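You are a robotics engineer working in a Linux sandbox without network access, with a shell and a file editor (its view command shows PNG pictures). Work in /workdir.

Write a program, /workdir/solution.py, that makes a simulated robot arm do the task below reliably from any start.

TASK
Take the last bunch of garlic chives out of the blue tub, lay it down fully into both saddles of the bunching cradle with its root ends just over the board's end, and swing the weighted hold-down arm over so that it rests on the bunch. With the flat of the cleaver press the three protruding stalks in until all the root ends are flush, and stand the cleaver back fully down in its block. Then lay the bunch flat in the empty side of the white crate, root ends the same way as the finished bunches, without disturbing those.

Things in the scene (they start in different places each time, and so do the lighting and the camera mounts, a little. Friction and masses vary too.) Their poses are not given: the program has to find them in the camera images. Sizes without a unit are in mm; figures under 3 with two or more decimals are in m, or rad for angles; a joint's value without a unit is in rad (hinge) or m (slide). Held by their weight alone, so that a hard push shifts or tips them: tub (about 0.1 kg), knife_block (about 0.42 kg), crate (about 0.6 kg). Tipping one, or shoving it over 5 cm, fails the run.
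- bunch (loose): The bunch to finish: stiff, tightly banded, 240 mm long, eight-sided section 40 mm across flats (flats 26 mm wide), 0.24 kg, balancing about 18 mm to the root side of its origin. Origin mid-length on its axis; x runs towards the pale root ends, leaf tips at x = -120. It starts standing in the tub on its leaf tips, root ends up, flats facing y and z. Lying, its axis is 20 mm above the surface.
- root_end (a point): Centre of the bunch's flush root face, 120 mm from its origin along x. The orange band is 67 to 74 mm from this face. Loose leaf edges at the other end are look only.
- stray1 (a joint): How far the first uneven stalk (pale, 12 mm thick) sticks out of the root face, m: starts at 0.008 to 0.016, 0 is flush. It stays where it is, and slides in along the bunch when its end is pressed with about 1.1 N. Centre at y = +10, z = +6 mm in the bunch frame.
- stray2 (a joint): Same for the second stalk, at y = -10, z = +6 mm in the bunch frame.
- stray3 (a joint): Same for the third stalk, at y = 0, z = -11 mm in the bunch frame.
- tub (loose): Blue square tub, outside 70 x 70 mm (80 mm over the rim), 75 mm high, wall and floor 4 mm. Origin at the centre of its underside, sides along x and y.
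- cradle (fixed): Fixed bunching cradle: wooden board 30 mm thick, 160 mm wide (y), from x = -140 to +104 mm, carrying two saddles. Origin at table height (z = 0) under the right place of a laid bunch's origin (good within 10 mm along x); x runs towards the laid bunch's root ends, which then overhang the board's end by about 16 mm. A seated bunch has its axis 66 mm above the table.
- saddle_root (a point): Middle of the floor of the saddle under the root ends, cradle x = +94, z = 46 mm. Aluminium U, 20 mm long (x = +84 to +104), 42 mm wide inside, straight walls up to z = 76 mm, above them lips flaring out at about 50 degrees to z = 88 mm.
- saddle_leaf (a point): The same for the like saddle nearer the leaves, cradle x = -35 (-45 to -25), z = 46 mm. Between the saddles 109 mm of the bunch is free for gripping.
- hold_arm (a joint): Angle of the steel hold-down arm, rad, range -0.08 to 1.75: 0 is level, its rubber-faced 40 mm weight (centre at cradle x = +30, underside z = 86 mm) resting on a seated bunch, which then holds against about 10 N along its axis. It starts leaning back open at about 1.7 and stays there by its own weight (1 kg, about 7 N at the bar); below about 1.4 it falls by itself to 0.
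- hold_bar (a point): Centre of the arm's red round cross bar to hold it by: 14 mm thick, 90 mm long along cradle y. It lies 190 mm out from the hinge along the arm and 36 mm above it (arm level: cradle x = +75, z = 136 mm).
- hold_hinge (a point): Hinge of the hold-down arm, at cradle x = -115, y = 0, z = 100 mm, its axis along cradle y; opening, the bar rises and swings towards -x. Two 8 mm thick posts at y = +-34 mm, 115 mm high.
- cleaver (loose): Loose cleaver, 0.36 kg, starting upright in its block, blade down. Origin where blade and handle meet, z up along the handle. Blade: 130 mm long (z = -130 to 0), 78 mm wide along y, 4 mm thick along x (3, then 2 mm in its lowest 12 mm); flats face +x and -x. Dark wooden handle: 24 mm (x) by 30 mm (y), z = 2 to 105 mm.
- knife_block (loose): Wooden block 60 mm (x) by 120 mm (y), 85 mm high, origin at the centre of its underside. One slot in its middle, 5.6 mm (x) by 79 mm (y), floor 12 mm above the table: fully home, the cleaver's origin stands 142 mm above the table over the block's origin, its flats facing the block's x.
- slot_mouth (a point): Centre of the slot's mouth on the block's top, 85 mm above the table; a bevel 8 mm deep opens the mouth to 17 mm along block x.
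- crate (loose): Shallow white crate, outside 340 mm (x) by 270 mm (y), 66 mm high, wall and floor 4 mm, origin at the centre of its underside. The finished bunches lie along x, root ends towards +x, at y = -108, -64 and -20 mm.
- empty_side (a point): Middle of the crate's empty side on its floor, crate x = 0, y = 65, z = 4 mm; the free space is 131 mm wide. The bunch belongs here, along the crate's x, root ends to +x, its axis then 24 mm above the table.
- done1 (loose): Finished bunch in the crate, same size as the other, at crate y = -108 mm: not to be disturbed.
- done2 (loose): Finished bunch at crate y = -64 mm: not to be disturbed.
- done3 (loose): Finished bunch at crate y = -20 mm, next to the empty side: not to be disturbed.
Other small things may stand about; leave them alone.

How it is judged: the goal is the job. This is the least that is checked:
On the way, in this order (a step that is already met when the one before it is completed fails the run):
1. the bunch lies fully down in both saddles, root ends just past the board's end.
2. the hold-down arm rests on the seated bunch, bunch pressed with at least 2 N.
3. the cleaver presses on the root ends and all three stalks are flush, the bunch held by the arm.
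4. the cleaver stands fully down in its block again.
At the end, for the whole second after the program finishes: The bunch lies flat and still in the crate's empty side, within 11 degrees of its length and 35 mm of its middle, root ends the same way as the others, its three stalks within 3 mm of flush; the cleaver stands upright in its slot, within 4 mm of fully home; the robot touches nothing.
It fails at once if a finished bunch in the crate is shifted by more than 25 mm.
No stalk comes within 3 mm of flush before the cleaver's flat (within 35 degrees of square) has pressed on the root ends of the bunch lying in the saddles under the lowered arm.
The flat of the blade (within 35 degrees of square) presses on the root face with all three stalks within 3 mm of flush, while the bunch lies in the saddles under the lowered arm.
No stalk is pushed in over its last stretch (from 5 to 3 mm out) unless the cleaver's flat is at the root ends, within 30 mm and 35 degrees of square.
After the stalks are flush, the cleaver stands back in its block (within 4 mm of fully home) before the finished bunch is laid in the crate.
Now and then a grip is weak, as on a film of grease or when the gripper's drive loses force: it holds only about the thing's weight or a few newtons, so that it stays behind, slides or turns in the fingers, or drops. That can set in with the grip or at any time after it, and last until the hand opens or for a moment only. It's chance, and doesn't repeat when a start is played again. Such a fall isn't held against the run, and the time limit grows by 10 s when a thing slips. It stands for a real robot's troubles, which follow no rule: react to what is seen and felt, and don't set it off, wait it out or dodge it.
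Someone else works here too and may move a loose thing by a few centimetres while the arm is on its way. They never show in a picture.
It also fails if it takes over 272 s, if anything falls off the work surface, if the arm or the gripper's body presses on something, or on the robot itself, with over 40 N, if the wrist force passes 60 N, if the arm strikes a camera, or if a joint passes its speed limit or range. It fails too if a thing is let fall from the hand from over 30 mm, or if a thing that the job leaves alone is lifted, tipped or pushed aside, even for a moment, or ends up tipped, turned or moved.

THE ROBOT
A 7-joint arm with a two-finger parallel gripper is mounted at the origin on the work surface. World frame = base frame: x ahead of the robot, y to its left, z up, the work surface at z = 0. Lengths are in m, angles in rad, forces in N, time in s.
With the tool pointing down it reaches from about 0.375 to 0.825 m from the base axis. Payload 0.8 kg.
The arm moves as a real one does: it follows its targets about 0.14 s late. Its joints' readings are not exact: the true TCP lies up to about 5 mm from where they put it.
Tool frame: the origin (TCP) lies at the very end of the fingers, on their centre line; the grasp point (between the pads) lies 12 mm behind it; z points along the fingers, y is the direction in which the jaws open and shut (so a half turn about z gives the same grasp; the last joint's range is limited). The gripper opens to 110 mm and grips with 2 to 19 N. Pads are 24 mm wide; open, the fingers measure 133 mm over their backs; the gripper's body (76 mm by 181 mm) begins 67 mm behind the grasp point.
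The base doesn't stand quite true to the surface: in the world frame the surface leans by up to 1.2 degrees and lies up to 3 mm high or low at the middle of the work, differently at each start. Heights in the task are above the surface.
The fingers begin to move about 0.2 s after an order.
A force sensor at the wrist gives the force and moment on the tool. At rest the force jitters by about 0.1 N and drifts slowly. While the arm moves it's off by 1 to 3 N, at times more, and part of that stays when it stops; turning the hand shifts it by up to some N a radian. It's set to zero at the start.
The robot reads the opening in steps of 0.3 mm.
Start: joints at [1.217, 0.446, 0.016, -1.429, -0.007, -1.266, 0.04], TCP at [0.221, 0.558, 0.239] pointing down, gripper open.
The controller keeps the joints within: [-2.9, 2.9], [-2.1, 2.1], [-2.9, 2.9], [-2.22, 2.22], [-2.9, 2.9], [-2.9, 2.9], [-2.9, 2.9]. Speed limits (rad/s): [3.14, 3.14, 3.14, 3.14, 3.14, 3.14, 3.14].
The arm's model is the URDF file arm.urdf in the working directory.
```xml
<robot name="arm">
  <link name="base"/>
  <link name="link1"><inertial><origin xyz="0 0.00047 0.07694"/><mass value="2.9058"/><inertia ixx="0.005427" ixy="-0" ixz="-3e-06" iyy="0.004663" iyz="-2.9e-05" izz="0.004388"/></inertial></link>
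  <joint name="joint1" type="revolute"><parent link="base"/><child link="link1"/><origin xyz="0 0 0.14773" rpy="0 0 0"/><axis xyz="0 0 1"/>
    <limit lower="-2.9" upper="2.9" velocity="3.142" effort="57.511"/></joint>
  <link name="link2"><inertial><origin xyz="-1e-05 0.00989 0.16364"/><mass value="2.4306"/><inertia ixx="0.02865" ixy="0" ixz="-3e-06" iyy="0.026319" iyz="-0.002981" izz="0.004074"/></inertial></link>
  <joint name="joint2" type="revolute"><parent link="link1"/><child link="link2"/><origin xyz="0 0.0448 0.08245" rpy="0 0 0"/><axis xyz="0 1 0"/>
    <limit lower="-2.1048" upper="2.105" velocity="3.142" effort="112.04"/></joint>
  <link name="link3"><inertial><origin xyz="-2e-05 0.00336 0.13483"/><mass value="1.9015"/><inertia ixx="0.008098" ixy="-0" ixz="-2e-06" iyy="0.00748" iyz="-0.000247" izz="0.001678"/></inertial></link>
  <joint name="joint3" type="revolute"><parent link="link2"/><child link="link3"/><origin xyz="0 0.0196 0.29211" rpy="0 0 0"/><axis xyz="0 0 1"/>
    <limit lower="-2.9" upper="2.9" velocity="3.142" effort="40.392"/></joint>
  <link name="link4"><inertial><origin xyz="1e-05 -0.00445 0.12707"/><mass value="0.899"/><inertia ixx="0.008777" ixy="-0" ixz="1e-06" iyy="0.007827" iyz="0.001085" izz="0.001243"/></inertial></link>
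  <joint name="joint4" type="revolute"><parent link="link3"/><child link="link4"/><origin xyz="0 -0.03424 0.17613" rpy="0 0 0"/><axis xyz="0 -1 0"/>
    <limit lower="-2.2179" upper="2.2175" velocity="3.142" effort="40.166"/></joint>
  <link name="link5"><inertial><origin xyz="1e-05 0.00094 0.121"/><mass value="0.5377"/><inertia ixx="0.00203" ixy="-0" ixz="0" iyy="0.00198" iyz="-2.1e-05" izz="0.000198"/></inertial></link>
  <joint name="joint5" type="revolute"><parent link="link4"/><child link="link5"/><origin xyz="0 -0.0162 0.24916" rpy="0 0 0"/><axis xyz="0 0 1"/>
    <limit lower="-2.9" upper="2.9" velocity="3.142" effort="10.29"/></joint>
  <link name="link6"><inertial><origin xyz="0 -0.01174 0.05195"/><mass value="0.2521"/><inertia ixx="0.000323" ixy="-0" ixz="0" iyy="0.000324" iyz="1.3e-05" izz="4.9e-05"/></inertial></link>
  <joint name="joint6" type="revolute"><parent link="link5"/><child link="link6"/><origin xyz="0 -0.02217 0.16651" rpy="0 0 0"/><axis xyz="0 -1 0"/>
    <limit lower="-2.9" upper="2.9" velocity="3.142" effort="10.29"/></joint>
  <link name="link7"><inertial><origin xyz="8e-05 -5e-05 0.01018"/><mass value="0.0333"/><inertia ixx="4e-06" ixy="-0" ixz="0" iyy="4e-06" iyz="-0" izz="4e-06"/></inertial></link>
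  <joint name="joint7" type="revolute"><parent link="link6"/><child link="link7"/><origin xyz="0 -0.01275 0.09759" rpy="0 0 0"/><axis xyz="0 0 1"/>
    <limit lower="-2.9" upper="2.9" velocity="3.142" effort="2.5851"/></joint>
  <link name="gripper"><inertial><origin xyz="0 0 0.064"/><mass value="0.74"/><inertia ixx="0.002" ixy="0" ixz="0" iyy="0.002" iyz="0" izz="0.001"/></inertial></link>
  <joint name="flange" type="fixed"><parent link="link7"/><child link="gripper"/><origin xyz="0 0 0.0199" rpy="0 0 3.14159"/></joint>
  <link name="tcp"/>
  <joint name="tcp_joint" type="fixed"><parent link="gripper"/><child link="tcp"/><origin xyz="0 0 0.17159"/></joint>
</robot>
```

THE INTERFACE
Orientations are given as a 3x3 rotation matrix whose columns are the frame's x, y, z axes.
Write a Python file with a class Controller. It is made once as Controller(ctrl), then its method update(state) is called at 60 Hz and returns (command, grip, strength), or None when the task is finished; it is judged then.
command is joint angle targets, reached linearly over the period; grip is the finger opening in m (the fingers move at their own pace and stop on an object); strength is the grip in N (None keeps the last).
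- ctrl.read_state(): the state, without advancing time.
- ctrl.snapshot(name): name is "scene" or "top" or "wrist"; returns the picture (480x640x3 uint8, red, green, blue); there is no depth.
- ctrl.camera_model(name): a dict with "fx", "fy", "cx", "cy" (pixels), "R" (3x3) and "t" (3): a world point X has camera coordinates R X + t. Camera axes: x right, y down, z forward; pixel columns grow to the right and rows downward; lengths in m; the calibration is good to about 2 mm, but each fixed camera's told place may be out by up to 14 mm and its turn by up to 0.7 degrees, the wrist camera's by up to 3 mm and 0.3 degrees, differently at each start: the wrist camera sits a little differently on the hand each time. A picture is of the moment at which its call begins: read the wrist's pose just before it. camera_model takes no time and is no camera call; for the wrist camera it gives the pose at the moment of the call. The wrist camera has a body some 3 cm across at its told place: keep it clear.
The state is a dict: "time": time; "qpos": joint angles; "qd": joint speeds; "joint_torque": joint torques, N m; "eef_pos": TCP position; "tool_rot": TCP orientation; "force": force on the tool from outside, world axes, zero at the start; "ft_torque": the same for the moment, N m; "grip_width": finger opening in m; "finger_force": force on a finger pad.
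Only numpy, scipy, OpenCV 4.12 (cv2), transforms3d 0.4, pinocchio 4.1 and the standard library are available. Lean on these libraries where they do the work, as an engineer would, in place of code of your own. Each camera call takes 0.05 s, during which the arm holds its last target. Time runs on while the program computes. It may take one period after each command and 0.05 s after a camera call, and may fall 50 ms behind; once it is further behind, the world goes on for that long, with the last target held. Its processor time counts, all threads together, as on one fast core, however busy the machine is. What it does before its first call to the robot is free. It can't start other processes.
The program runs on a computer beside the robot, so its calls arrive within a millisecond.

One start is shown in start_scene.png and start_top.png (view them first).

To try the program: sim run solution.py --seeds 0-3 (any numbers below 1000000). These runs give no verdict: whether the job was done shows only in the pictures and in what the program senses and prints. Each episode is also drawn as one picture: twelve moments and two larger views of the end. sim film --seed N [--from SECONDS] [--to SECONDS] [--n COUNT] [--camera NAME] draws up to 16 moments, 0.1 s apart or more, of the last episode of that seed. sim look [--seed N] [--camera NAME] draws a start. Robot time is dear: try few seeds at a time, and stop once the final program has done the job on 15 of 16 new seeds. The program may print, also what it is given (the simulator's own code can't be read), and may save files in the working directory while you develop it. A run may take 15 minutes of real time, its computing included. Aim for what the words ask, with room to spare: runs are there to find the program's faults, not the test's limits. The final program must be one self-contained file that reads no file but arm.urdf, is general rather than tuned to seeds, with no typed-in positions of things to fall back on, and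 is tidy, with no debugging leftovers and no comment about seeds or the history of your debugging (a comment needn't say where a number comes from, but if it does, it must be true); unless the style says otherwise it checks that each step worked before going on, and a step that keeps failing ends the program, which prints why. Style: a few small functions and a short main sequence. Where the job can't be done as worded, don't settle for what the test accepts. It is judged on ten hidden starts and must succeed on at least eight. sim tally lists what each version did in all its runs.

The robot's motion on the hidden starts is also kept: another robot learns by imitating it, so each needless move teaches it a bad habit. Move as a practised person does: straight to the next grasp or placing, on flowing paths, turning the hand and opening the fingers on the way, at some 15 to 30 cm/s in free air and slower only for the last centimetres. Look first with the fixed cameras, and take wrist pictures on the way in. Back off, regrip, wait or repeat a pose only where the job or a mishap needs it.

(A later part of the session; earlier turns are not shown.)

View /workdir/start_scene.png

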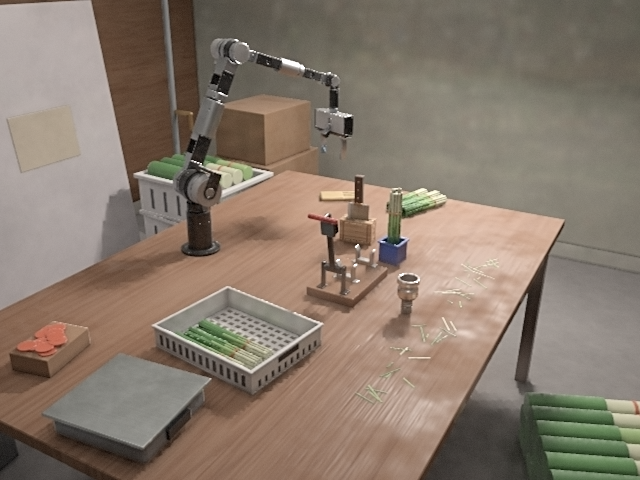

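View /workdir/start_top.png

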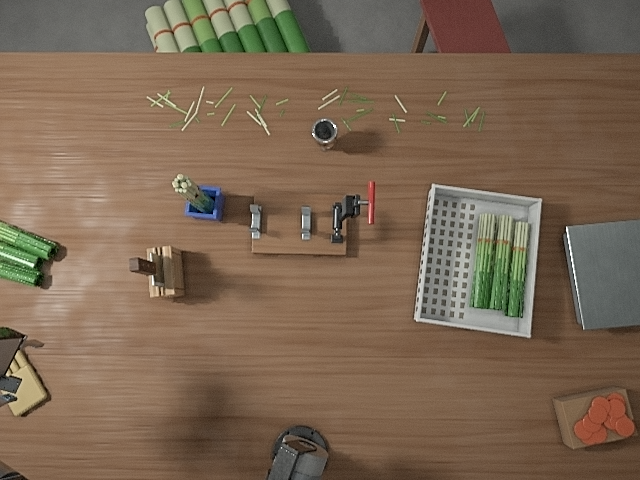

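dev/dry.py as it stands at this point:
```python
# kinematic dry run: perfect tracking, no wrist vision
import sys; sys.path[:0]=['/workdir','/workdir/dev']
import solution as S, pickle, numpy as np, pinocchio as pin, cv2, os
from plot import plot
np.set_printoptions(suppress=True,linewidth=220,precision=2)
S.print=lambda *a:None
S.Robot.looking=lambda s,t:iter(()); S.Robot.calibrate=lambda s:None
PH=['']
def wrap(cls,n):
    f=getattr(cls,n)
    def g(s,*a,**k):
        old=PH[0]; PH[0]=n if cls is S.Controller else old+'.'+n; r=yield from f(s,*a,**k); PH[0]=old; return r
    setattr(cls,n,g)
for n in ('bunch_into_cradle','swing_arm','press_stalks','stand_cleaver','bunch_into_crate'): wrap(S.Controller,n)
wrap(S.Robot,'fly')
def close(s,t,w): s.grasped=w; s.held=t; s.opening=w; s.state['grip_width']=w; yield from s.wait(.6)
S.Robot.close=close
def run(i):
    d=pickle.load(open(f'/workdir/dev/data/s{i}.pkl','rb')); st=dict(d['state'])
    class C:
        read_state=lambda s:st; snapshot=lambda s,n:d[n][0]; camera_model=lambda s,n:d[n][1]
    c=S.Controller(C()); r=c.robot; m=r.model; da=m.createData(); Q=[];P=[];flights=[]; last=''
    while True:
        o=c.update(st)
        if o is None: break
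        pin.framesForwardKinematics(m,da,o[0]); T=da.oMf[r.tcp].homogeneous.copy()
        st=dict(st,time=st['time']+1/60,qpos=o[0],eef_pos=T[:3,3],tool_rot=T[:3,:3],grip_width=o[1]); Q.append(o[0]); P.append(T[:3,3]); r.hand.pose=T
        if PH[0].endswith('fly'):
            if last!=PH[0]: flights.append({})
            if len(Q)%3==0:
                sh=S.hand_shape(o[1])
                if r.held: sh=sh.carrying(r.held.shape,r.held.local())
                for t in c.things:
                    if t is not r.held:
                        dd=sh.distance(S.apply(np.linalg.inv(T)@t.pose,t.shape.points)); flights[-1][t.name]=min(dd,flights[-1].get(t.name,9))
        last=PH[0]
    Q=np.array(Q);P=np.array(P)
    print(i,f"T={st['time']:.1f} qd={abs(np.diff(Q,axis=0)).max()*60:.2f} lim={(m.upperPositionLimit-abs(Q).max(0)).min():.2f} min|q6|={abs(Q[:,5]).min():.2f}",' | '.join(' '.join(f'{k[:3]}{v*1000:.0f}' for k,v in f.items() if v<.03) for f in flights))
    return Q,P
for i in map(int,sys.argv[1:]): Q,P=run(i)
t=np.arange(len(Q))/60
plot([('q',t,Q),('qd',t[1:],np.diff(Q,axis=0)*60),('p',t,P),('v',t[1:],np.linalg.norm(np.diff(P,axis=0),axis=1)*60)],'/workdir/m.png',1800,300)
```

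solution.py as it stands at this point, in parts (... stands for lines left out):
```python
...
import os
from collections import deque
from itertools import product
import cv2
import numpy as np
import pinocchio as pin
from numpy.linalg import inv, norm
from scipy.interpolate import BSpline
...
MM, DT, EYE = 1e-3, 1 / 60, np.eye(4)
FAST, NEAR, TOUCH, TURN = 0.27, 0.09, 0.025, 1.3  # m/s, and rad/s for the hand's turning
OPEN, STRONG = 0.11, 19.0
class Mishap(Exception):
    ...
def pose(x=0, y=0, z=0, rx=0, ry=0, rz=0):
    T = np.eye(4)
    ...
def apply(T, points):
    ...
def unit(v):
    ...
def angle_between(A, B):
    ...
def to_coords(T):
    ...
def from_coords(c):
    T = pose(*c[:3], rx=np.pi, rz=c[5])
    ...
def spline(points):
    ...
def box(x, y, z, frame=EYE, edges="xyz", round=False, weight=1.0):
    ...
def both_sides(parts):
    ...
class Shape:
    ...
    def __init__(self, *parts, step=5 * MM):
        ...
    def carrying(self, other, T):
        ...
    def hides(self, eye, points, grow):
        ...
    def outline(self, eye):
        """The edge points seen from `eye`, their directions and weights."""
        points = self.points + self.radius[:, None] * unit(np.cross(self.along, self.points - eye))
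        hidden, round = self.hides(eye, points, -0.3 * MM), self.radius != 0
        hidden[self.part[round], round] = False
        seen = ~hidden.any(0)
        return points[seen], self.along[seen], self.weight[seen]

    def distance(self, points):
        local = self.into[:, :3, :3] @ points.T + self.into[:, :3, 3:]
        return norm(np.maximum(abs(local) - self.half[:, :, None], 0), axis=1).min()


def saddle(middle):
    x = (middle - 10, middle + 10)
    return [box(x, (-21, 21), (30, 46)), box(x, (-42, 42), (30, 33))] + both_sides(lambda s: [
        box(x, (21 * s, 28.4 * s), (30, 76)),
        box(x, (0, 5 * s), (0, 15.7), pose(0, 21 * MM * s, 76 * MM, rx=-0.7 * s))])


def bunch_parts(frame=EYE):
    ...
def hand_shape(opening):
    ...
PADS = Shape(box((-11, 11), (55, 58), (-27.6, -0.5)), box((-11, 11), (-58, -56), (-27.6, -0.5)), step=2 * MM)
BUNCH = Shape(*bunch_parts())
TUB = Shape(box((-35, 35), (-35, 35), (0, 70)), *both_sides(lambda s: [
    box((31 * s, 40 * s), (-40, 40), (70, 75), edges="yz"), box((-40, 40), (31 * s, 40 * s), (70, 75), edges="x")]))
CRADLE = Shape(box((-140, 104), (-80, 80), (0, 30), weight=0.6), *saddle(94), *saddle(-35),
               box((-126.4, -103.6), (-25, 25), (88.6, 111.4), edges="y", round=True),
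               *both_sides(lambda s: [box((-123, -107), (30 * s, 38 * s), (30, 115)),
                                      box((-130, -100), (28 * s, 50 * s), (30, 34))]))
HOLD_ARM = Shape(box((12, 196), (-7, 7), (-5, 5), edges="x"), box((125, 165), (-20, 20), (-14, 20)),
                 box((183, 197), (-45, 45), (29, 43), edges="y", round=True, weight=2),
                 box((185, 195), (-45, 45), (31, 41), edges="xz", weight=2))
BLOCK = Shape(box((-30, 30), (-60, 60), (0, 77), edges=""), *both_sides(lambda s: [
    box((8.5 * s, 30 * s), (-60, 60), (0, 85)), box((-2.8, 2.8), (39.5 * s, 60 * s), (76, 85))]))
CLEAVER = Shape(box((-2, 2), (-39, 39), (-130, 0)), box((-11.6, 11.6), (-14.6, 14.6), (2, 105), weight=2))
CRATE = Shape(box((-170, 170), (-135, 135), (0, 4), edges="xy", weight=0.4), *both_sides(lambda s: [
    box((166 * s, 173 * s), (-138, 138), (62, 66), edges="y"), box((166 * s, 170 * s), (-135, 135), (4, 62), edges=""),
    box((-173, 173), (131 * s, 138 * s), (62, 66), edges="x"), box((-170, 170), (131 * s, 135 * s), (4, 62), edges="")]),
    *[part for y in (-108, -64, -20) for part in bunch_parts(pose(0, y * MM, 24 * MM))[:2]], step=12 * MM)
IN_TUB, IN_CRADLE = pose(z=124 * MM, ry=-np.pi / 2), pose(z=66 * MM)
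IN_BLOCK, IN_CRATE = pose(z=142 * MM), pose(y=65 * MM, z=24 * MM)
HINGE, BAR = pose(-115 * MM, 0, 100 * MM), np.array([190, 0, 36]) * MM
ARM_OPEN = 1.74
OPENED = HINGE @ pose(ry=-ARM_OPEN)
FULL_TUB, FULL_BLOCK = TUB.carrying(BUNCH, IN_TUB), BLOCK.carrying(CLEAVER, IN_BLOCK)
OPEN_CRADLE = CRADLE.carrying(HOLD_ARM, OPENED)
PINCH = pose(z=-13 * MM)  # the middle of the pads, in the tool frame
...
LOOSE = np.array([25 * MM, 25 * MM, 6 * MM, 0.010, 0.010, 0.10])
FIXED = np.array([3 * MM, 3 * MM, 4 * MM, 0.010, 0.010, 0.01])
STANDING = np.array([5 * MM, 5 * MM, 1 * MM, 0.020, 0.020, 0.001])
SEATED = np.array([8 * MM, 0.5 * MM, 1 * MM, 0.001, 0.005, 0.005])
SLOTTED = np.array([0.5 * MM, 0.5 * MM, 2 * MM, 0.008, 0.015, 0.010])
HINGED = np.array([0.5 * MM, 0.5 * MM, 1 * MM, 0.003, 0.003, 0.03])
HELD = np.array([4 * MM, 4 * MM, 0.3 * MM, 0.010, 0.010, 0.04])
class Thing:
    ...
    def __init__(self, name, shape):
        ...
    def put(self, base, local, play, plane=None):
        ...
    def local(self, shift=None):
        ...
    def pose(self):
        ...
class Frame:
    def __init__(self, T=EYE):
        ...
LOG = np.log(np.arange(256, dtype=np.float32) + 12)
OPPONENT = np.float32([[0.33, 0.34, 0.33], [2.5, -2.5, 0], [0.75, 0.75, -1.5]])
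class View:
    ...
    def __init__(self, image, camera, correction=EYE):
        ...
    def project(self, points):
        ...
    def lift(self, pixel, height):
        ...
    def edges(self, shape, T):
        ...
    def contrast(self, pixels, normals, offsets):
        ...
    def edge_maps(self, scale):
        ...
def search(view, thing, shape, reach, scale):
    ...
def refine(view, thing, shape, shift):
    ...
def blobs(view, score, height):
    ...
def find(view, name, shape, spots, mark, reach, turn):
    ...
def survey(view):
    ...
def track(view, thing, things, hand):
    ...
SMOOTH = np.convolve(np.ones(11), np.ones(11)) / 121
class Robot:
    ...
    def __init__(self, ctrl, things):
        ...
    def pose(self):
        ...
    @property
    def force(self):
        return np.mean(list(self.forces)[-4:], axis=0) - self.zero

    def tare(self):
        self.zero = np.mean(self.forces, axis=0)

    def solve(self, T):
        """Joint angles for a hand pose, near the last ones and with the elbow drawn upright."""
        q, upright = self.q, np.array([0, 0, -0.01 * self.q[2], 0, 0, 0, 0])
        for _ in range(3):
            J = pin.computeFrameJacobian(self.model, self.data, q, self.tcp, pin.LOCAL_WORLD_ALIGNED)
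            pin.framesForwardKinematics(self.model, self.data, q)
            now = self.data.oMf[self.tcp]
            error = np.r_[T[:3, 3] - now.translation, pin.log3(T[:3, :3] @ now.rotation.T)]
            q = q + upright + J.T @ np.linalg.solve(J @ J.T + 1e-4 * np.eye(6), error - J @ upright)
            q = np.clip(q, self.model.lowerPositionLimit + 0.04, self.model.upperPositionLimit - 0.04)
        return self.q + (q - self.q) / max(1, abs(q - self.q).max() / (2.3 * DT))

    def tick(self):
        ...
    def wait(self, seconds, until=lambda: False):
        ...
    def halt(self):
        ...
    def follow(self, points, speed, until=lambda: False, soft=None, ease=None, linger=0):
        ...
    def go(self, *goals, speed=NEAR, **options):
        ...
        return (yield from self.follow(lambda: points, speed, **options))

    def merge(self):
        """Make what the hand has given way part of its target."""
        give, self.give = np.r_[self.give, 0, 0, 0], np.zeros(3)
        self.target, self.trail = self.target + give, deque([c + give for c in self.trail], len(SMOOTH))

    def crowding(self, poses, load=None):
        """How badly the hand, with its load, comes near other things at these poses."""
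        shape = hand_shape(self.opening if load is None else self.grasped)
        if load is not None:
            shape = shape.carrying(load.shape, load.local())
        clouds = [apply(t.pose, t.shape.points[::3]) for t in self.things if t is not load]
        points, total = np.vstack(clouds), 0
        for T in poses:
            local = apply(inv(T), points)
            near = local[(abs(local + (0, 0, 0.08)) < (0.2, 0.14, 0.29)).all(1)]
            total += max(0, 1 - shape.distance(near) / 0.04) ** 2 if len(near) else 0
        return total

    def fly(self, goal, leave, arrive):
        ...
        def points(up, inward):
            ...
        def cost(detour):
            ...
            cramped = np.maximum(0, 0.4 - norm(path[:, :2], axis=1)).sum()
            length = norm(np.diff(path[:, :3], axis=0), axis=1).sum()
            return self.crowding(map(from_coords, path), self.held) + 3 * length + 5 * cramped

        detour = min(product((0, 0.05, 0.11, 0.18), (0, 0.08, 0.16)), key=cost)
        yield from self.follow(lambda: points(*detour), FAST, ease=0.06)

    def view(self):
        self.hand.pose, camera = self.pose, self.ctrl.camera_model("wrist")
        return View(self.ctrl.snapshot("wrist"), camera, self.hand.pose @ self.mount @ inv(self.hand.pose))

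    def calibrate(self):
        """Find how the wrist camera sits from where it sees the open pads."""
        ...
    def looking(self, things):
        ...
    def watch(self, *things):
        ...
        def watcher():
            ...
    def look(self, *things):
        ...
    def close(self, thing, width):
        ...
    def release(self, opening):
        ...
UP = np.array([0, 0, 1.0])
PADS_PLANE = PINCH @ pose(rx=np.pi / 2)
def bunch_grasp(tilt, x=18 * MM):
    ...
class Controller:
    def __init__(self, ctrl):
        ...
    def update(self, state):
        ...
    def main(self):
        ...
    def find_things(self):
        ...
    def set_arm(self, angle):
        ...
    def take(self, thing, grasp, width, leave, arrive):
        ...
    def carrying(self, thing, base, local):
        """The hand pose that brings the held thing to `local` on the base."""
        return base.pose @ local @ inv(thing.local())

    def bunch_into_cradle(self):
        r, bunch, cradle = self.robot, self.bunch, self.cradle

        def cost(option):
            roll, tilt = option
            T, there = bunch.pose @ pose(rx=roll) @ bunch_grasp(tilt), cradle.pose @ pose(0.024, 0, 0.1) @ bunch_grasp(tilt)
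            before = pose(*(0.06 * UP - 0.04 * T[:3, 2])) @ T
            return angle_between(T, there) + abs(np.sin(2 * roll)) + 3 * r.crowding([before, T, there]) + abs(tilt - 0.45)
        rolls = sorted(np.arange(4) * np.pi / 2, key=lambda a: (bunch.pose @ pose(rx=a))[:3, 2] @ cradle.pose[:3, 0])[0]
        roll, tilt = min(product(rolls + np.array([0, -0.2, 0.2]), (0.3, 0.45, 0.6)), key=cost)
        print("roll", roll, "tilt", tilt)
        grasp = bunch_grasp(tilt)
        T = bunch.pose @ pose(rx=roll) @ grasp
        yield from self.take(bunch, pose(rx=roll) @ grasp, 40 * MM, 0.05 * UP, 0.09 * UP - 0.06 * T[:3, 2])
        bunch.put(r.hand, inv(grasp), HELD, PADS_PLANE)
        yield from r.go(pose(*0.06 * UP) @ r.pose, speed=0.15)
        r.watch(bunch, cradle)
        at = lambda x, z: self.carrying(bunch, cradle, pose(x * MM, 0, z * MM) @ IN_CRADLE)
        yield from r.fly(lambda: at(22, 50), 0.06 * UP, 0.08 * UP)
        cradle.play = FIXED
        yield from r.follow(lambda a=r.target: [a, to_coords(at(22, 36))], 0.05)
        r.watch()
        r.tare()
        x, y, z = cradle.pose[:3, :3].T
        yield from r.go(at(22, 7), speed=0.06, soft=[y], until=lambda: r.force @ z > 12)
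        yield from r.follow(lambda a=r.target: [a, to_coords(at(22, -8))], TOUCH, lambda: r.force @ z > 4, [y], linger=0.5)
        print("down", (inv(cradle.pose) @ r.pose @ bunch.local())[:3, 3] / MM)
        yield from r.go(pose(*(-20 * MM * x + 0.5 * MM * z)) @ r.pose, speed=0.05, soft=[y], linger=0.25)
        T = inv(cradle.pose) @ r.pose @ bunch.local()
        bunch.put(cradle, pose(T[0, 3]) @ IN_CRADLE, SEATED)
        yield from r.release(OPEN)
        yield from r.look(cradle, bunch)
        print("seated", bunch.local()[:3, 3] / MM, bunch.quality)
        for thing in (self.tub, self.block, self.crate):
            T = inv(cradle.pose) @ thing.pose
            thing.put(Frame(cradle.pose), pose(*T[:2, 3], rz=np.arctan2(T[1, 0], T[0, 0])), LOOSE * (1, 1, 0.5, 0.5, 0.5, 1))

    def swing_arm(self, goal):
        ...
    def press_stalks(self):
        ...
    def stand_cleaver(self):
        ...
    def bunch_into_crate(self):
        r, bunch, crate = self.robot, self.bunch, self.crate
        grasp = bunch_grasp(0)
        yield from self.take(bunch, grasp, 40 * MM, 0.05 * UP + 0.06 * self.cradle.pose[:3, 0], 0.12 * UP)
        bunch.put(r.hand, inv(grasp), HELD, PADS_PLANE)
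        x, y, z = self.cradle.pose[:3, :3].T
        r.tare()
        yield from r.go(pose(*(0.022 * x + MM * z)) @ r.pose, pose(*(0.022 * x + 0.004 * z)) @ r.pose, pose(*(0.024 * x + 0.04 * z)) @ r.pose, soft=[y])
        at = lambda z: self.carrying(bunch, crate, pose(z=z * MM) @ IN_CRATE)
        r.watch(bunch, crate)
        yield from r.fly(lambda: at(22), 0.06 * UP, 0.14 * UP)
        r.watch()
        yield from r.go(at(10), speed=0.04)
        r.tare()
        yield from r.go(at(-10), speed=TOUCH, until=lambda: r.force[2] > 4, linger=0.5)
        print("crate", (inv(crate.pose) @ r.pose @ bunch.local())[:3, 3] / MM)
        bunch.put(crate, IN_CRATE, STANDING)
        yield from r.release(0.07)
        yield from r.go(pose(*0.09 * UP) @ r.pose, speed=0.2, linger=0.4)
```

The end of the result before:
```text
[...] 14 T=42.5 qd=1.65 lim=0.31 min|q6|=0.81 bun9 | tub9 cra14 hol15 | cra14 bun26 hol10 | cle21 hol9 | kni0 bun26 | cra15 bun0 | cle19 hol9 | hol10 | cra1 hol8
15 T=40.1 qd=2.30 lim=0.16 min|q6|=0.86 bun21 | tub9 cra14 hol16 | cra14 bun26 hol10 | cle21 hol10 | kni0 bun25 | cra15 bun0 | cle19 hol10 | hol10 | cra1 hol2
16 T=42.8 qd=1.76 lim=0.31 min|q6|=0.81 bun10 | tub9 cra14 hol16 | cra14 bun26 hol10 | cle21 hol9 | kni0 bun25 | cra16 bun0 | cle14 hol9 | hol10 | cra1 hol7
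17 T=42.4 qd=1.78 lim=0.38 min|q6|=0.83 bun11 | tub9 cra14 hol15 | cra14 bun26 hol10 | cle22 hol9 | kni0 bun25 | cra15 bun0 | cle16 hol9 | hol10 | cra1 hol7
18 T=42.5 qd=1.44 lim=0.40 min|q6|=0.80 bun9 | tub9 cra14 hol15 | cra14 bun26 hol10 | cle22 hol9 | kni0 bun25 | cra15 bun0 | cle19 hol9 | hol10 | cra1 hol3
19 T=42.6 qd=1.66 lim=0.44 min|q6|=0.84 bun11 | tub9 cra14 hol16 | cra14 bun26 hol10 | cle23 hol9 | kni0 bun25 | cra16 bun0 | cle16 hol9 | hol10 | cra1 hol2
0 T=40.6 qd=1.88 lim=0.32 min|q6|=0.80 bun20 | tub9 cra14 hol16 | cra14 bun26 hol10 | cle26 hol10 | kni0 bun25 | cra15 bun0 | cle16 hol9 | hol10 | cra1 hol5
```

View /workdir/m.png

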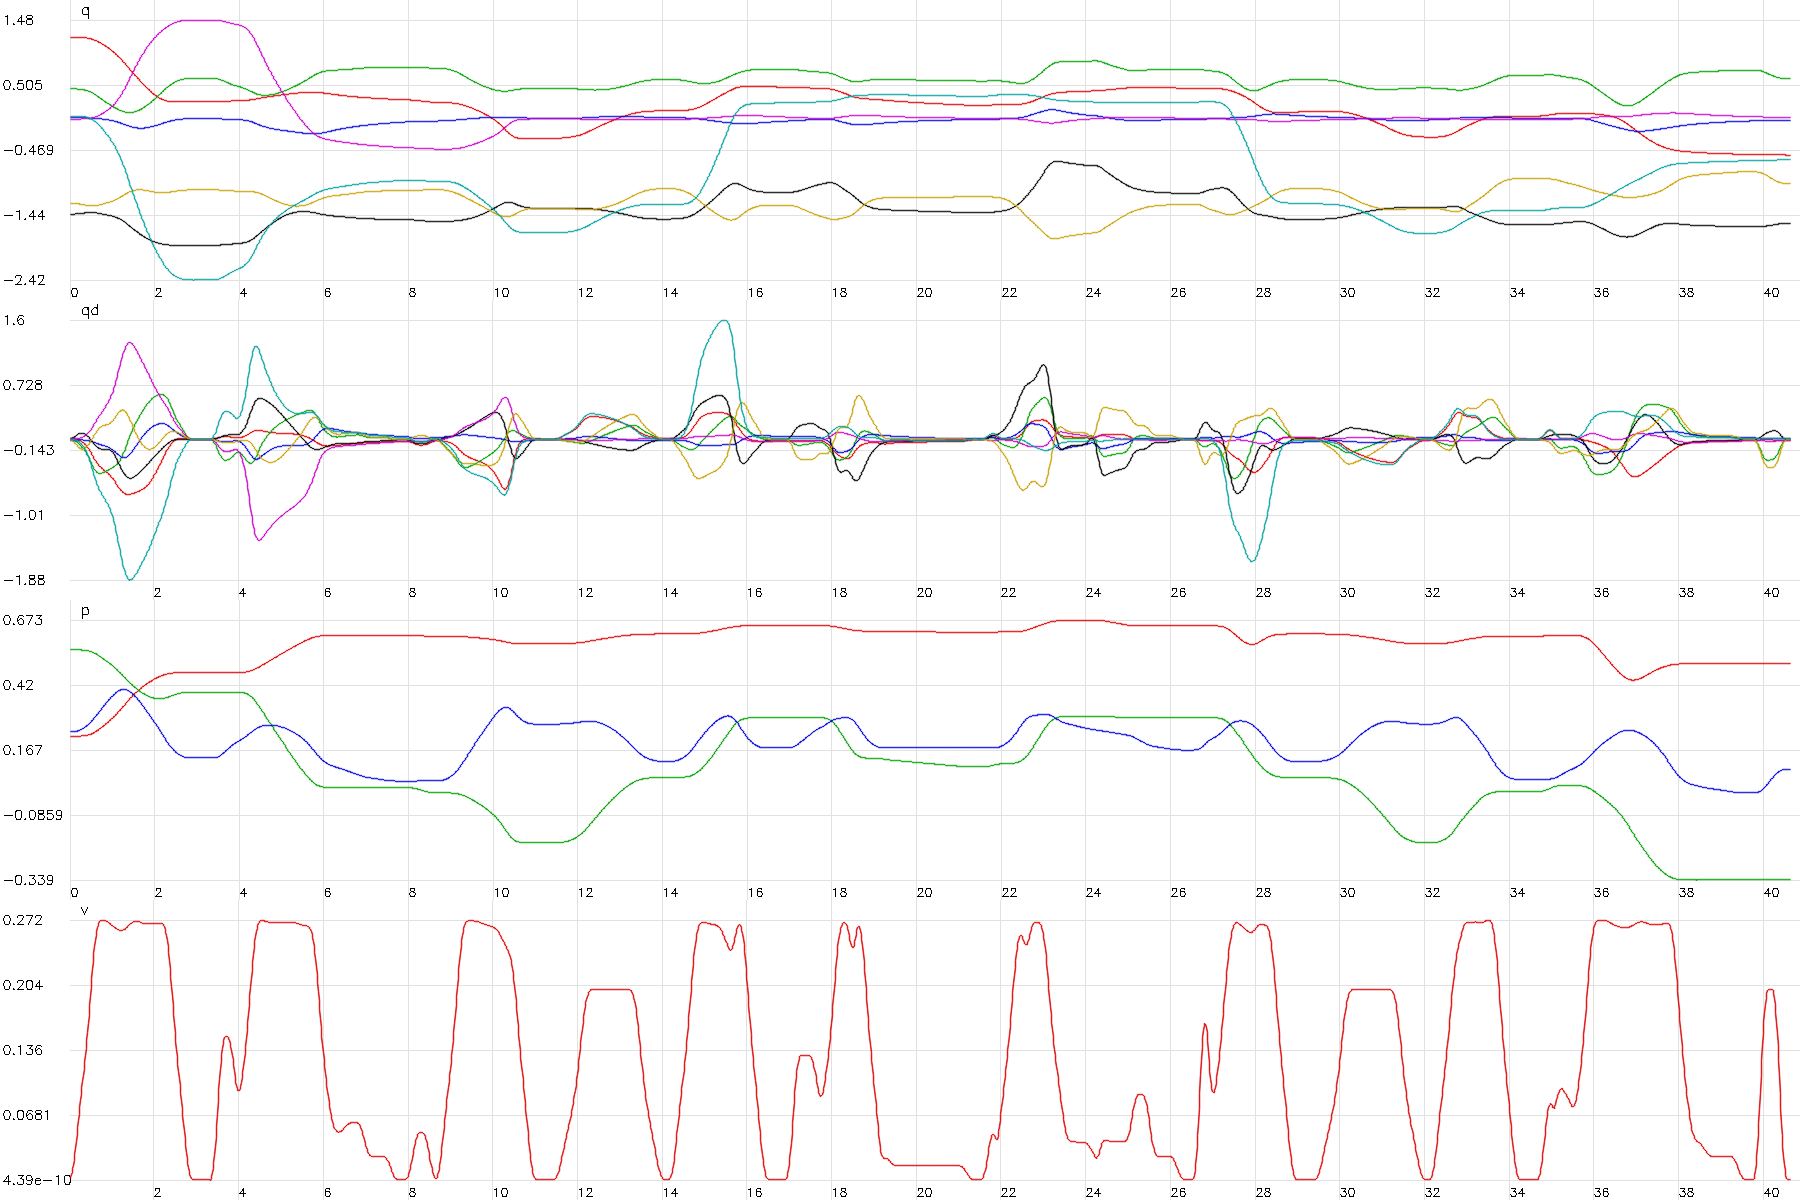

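```bash
cd /workdir; python3 - <<'E'
s=open('solution.py').read()
def rep(a,b):
    global s
    assert a in s,a
    s=s.replace(a,b)
def between(a,b,new):
    global s
    i=s.index(a); j=s.index(b,i); s=s[:i]+new+s[j:]
between("    def distance(self","def saddle",'''    def distance(self, points):
        """From each point to the nearest box."""
        local = self.into[:, :3, :3] @ points.T + self.into[:, :3, 3:]
        return np.sqrt((np.maximum(abs(local) - self.half[:, :, None], 0) ** 2).sum(1).min(0))


''')
between("    def solve(self","    def wait(",'''    def solve(self, T, q, steps):
        """Joint angles for a hand pose, near q, with the elbow drawn upright and the joints off their limits."""
        limit = self.model.upperPositionLimit - 0.04
        for _ in range(steps):
            J = pin.computeFrameJacobian(self.model, self.data, q, self.tcp, pin.LOCAL_WORLD_ALIGNED)
            pin.framesForwardKinematics(self.model, self.data, q)
            now = self.data.oMf[self.tcp]
            error = np.r_[T[:3, 3] - now.translation, pin.log3(T[:3, :3] @ now.rotation.T)]
            drift = -0.01 * q * (np.arange(7) == 2) - 0.015 * (q - np.clip(q, 0.7 - limit, limit - 0.7))
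            step = drift + J.T @ np.linalg.solve(J @ J.T + 1e-4 * np.eye(6), error - J @ drift)
            q = np.clip(q + step / max(1, abs(step).max() / 0.3), -limit, limit)
        return q

    def strain(self, T):
        """How near the joints come to their limits on the way to a hand pose."""
        q = self.q
        for c in np.linspace(self.target, to_coords(T), 10):
            q = self.solve(from_coords(c), q, 3)
        return (np.maximum(0, 1 - (self.model.upperPositionLimit - abs(q)) / 0.5) ** 2).sum()

    def tick(self):
        self.trail.append(self.target)
        step = self.solve(from_coords(SMOOTH @ self.trail + np.r_[self.give, 0, 0, 0]), self.q, 3) - self.q
        self.q = self.q + step / max(1, abs(step).max() / (2.2 * DT))
        yield self.q, self.opening, STRONG
        self.forces.append(self.state["force"])
        if self.held and self.state["grip_width"] < self.grasped - 8 * MM:
            raise Mishap(f"the {self.held.name} slipped out of the fingers")
        next(self.watcher, None)

''')
between("    def crowding(self","    def view(self",'''    def crowding(self):
        """A function that tells how badly the hand, with what it holds, comes near things at some poses."""
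        shape = hand_shape(self.grasped if self.held else self.opening)
        if self.held:
            shape = shape.carrying(self.held.shape, self.held.local())
        points = np.vstack([apply(t.pose, t.shape.points[::3]) for t in self.things if t is not self.held])

        def at(T):
            local = (points - T[:3, 3]) @ T[:3, :3]
            near = local[(abs(local + (0, 0, 0.08)) < (0.2, 0.14, 0.29)).all(1)]
            return max(0, 0.05 / (shape.distance(near).min(initial=1) + 0.01) - 1)
        return lambda poses: sum(map(at, poses))

    def fly(self, goal, leave, arrive):
        """One flowing arc to goal(), setting off along `leave`, coming in from `arrive`, clear of things."""
        self.merge()
        start, crowding, backwards = self.target, self.crowding(), -goal()[:3, 2]

        def points(up, inward, back, end):
            after, before = start + np.r_[leave, 0, 0, 0], end + np.r_[arrive + back * backwards, 0, 0, 0]
            middle = (after + before) / 2
            middle[:3] += np.r_[-inward * unit(middle[:2]), up] + back * backwards / 2
            return [start, after, middle, before, end]

        def cost(detour):
            path = spline(points(*detour, to_coords(goal())))(np.linspace(0.08, 0.92, 14))
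            cramped = np.maximum(0, 0.4 - norm(path[:, :2], axis=1)).sum()
            length = norm(np.diff(path[:, :3], axis=0), axis=1).sum()
            return crowding(map(from_coords, path)) + 6 * length + 8 * cramped

        detour = (0, 0, 0)
        for choices in ((0, 0.05, 0.11, 0.18), (0, 0.08, 0.16), None), (None, None, (0, 0.04, 0.08)), ((0, 0.05, 0.11, 0.18), None, None):
            detour = min(product(*[c or (d,) for c, d in zip(choices, detour)]), key=cost)
        yield from self.follow(lambda: points(*detour, to_coords(goal())), FAST, ease=0.06)

''')
between("        def cost(option):","        bunch.put(r.hand, inv(grasp), HELD, PADS_PLANE)",'''        crowding = r.crowding()

        def cost(tilt):
            T, there = bunch.pose @ pose(rx=roll) @ bunch_grasp(tilt), cradle.pose @ pose(0.024, 0, 0.1) @ bunch_grasp(tilt)
            before = pose(*(0.06 * UP - 0.04 * T[:3, 2])) @ T
            return crowding([before, T, there]) + 3 * r.strain(T) + abs(tilt - 0.45)
        roll = min(np.arange(4) * np.pi / 2, key=lambda a: (bunch.pose @ pose(rx=a))[:3, 2] @ cradle.pose[:3, 0])
        tilt = min((0.3, 0.45, 0.6), key=cost)
        print("roll", roll, "tilt", tilt)
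        grasp = bunch_grasp(tilt)
        T = bunch.pose @ pose(rx=roll) @ grasp
        yield from self.take(bunch, pose(rx=roll) @ grasp, 40 * MM, 0.03 * UP, 0.05 * UP - 0.07 * T[:3, 2])
''')
rep("r.fly(lambda: at(22), 0.06 * UP, 0.14 * UP)","r.fly(lambda: at(22), 0.06 * UP + 0.015 * x - 0.05 * y * np.sign(y @ r.pose[:3, 3]), 0.14 * UP)")
open('solution.py','w').write(s)
s=open('dev/dry.py').read()
rep("t.shape.points));","t.shape.points)).min();")
rep("S.print=lambda *a:None","S.print=lambda *a:a[0]=='roll' and print(a[3],end=' ')")
rep("f\"T=","f\"zmax={P[:200,2].max():.2f} T=")
open('dev/dry.py','w').write(s)
E
OMP_NUM_THREADS=1 python3 dev/dry.py $(seq 0 19)
```

```text
0.45 0 zmax=0.26 T=41.5 qd=2.20 lim=0.14 min|q6|=0.80  | tub9 cra17 hol19 | cra14 bun26 hol10 | cle26 hol10 | kni0 bun25 | cra16 bun0 | cle14 hol10 | hol10 | cra1 hol18
0.45 1 zmax=0.26 T=42.9 qd=1.94 lim=0.21 min|q6|=0.82  | tub10 cra16 hol18 | cra14 bun26 hol10 | cle23 hol9 | kni0 bun26 | cra15 bun0 | cle14 hol10 | hol10 | cra1 hol18
0.45 2 zmax=0.26 T=43.6 qd=1.92 lim=0.18 min|q6|=0.85  | tub10 cra16 hol18 | cra14 bun26 hol10 | cle24 hol9 | kni0 bun25 | cra15 bun0 | cle19 hol10 | hol10 | cra1 hol18
0.6 3 zmax=0.35 T=41.4 qd=1.88 lim=0.25 min|q6|=0.83  | tub9 cra17 hol20 | cra4 bun24 hol10 | cle26 hol10 | kni0 bun25 | cra16 bun0 | cle16 hol10 | hol10 | cra1 hol12
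0.45 4 zmax=0.26 T=41.6 qd=2.20 lim=0.17 min|q6|=0.82  | tub9 cra16 hol18 | cra14 bun26 hol10 | cle24 hol10 | kni0 bun25 | cra14 bun0 | cle14 hol10 | hol10 | cra1 hol18
0.6 5 zmax=0.26 T=41.1 qd=2.20 lim=0.04 min|q6|=0.58 bun28 | tub10 cra16 hol18 | cra4 bun24 hol10 | cle23 hol10 | kni0 bun25 | cra15 bun0 | cle19 hol10 | hol10 | cra1 hol18
0.45 6 zmax=0.26 T=43.1 qd=1.91 lim=0.17 min|q6|=0.87 bun30 | tub10 cra16 hol18 | cra14 bun26 hol10 | cle23 hol9 | kni0 bun26 | cra15 bun0 | cle16 hol10 | hol10 | cra1 hol18
0.45 7 zmax=0.27 T=42.7 qd=1.70 lim=0.28 min|q6|=0.84  | tub10 cra17 hol19 | cra14 bun26 hol10 | cle26 hol9 | kni0 bun25 | cra15 bun0 | cle16 hol10 | hol10 | cra1 hol18
0.6 8 zmax=0.26 T=41.4 qd=2.20 lim=0.05 min|q6|=0.63 bun29 | tub10 cra16 cle21 hol18 | cra4 bun24 cle15 hol10 | cle22 hol10 | kni0 bun25 | cra16 bun0 | cle14 hol10 | hol10 | cra1 hol18
0.45 9 zmax=0.26 T=43.2 qd=2.20 lim=0.12 min|q6|=0.74  | tub10 cra16 hol18 | cra14 bun26 hol10 | cle22 hol9 | kni0 bun26 | cra15 bun0 | cle14 hol10 | hol10 | cra1 hol18
0.6 10 zmax=0.27 T=41.7 qd=2.20 lim=0.11 min|q6|=0.82  | tub9 cra17 hol19 | cra4 bun24 hol10 | cle24 hol10 | kni0 bun25 | cra14 bun0 | cle19 hol10 | hol10 | cra1 hol18
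0.6 11 zmax=0.35 T=41.9 qd=1.75 lim=0.37 min|q6|=0.82  | tub10 cra18 hol20 | cra4 bun24 hol10 | cle25 hol10 | kni0 bun25 | cra16 bun0 | cle14 hol10 | hol10 | cra1 hol18
0.45 12 zmax=0.27 T=43.1 qd=1.75 lim=0.26 min|q6|=0.85  | tub10 cra16 hol18 | cra14 bun26 hol10 | cle23 hol9 | tub23 kni0 bun25 | cra16 bun0 | cle14 hol10 | hol10 | cra1 hol4
0.45 13 zmax=0.26 T=41.7 qd=2.20 lim=0.23 min|q6|=0.89  | tub9 cra17 hol19 | cra14 bun26 hol10 | cle22 hol10 | kni0 bun25 | cra15 bun0 | cle19 hol10 | hol10 | cra1 hol18
0.45 14 zmax=0.26 T=43.6 qd=1.87 lim=0.22 min|q6|=0.81 bun30 | tub9 cra17 hol19 | cra14 bun26 hol10 | cle22 hol9 | kni0 bun26 | cra15 bun0 | cle19 hol10 | hol10 | cra1 hol18
0.6 15 zmax=0.27 T=41.3 qd=2.20 lim=0.12 min|q6|=0.85  | tub10 cra17 hol20 | cra4 bun24 hol10 | cle21 hol10 | kni0 bun25 | cra15 bun0 | cle14 hol10 | hol10 | cra1 hol14
0.45 16 zmax=0.26 T=43.4 qd=2.16 lim=0.11 min|q6|=0.77  | tub10 cra17 hol19 | cra14 bun26 hol10 | cle25 hol9 | kni0 bun25 | cra14 bun0 | cle16 hol10 | hol10 | cra1 hol18
0.45 17 zmax=0.27 T=43.3 qd=1.79 lim=0.24 min|q6|=0.83  | tub10 cra16 hol18 | cra14 bun26 hol10 | cle22 hol9 | kni0 bun25 | cra15 bun0 | cle16 hol10 | hol10 | cra1 hol18
0.45 18 zmax=0.26 T=43.1 qd=1.77 lim=0.24 min|q6|=0.80 bun29 | tub10 cra17 hol19 | cra14 bun26 hol10 | cle22 hol9 | kni0 bun25 | cra15 bun0 | cle19 hol10 | hol10 | cra1 hol18
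0.45 19 zmax=0.26 T=42.9 qd=1.90 lim=0.21 min|q6|=0.84 bun30 | tub10 cra16 hol18 | cra14 bun26 hol10 | cle23 hol9 | kni0 bun25 | cra15 bun0 | cle14 hol10 | hol10 | cra1 hol14
```

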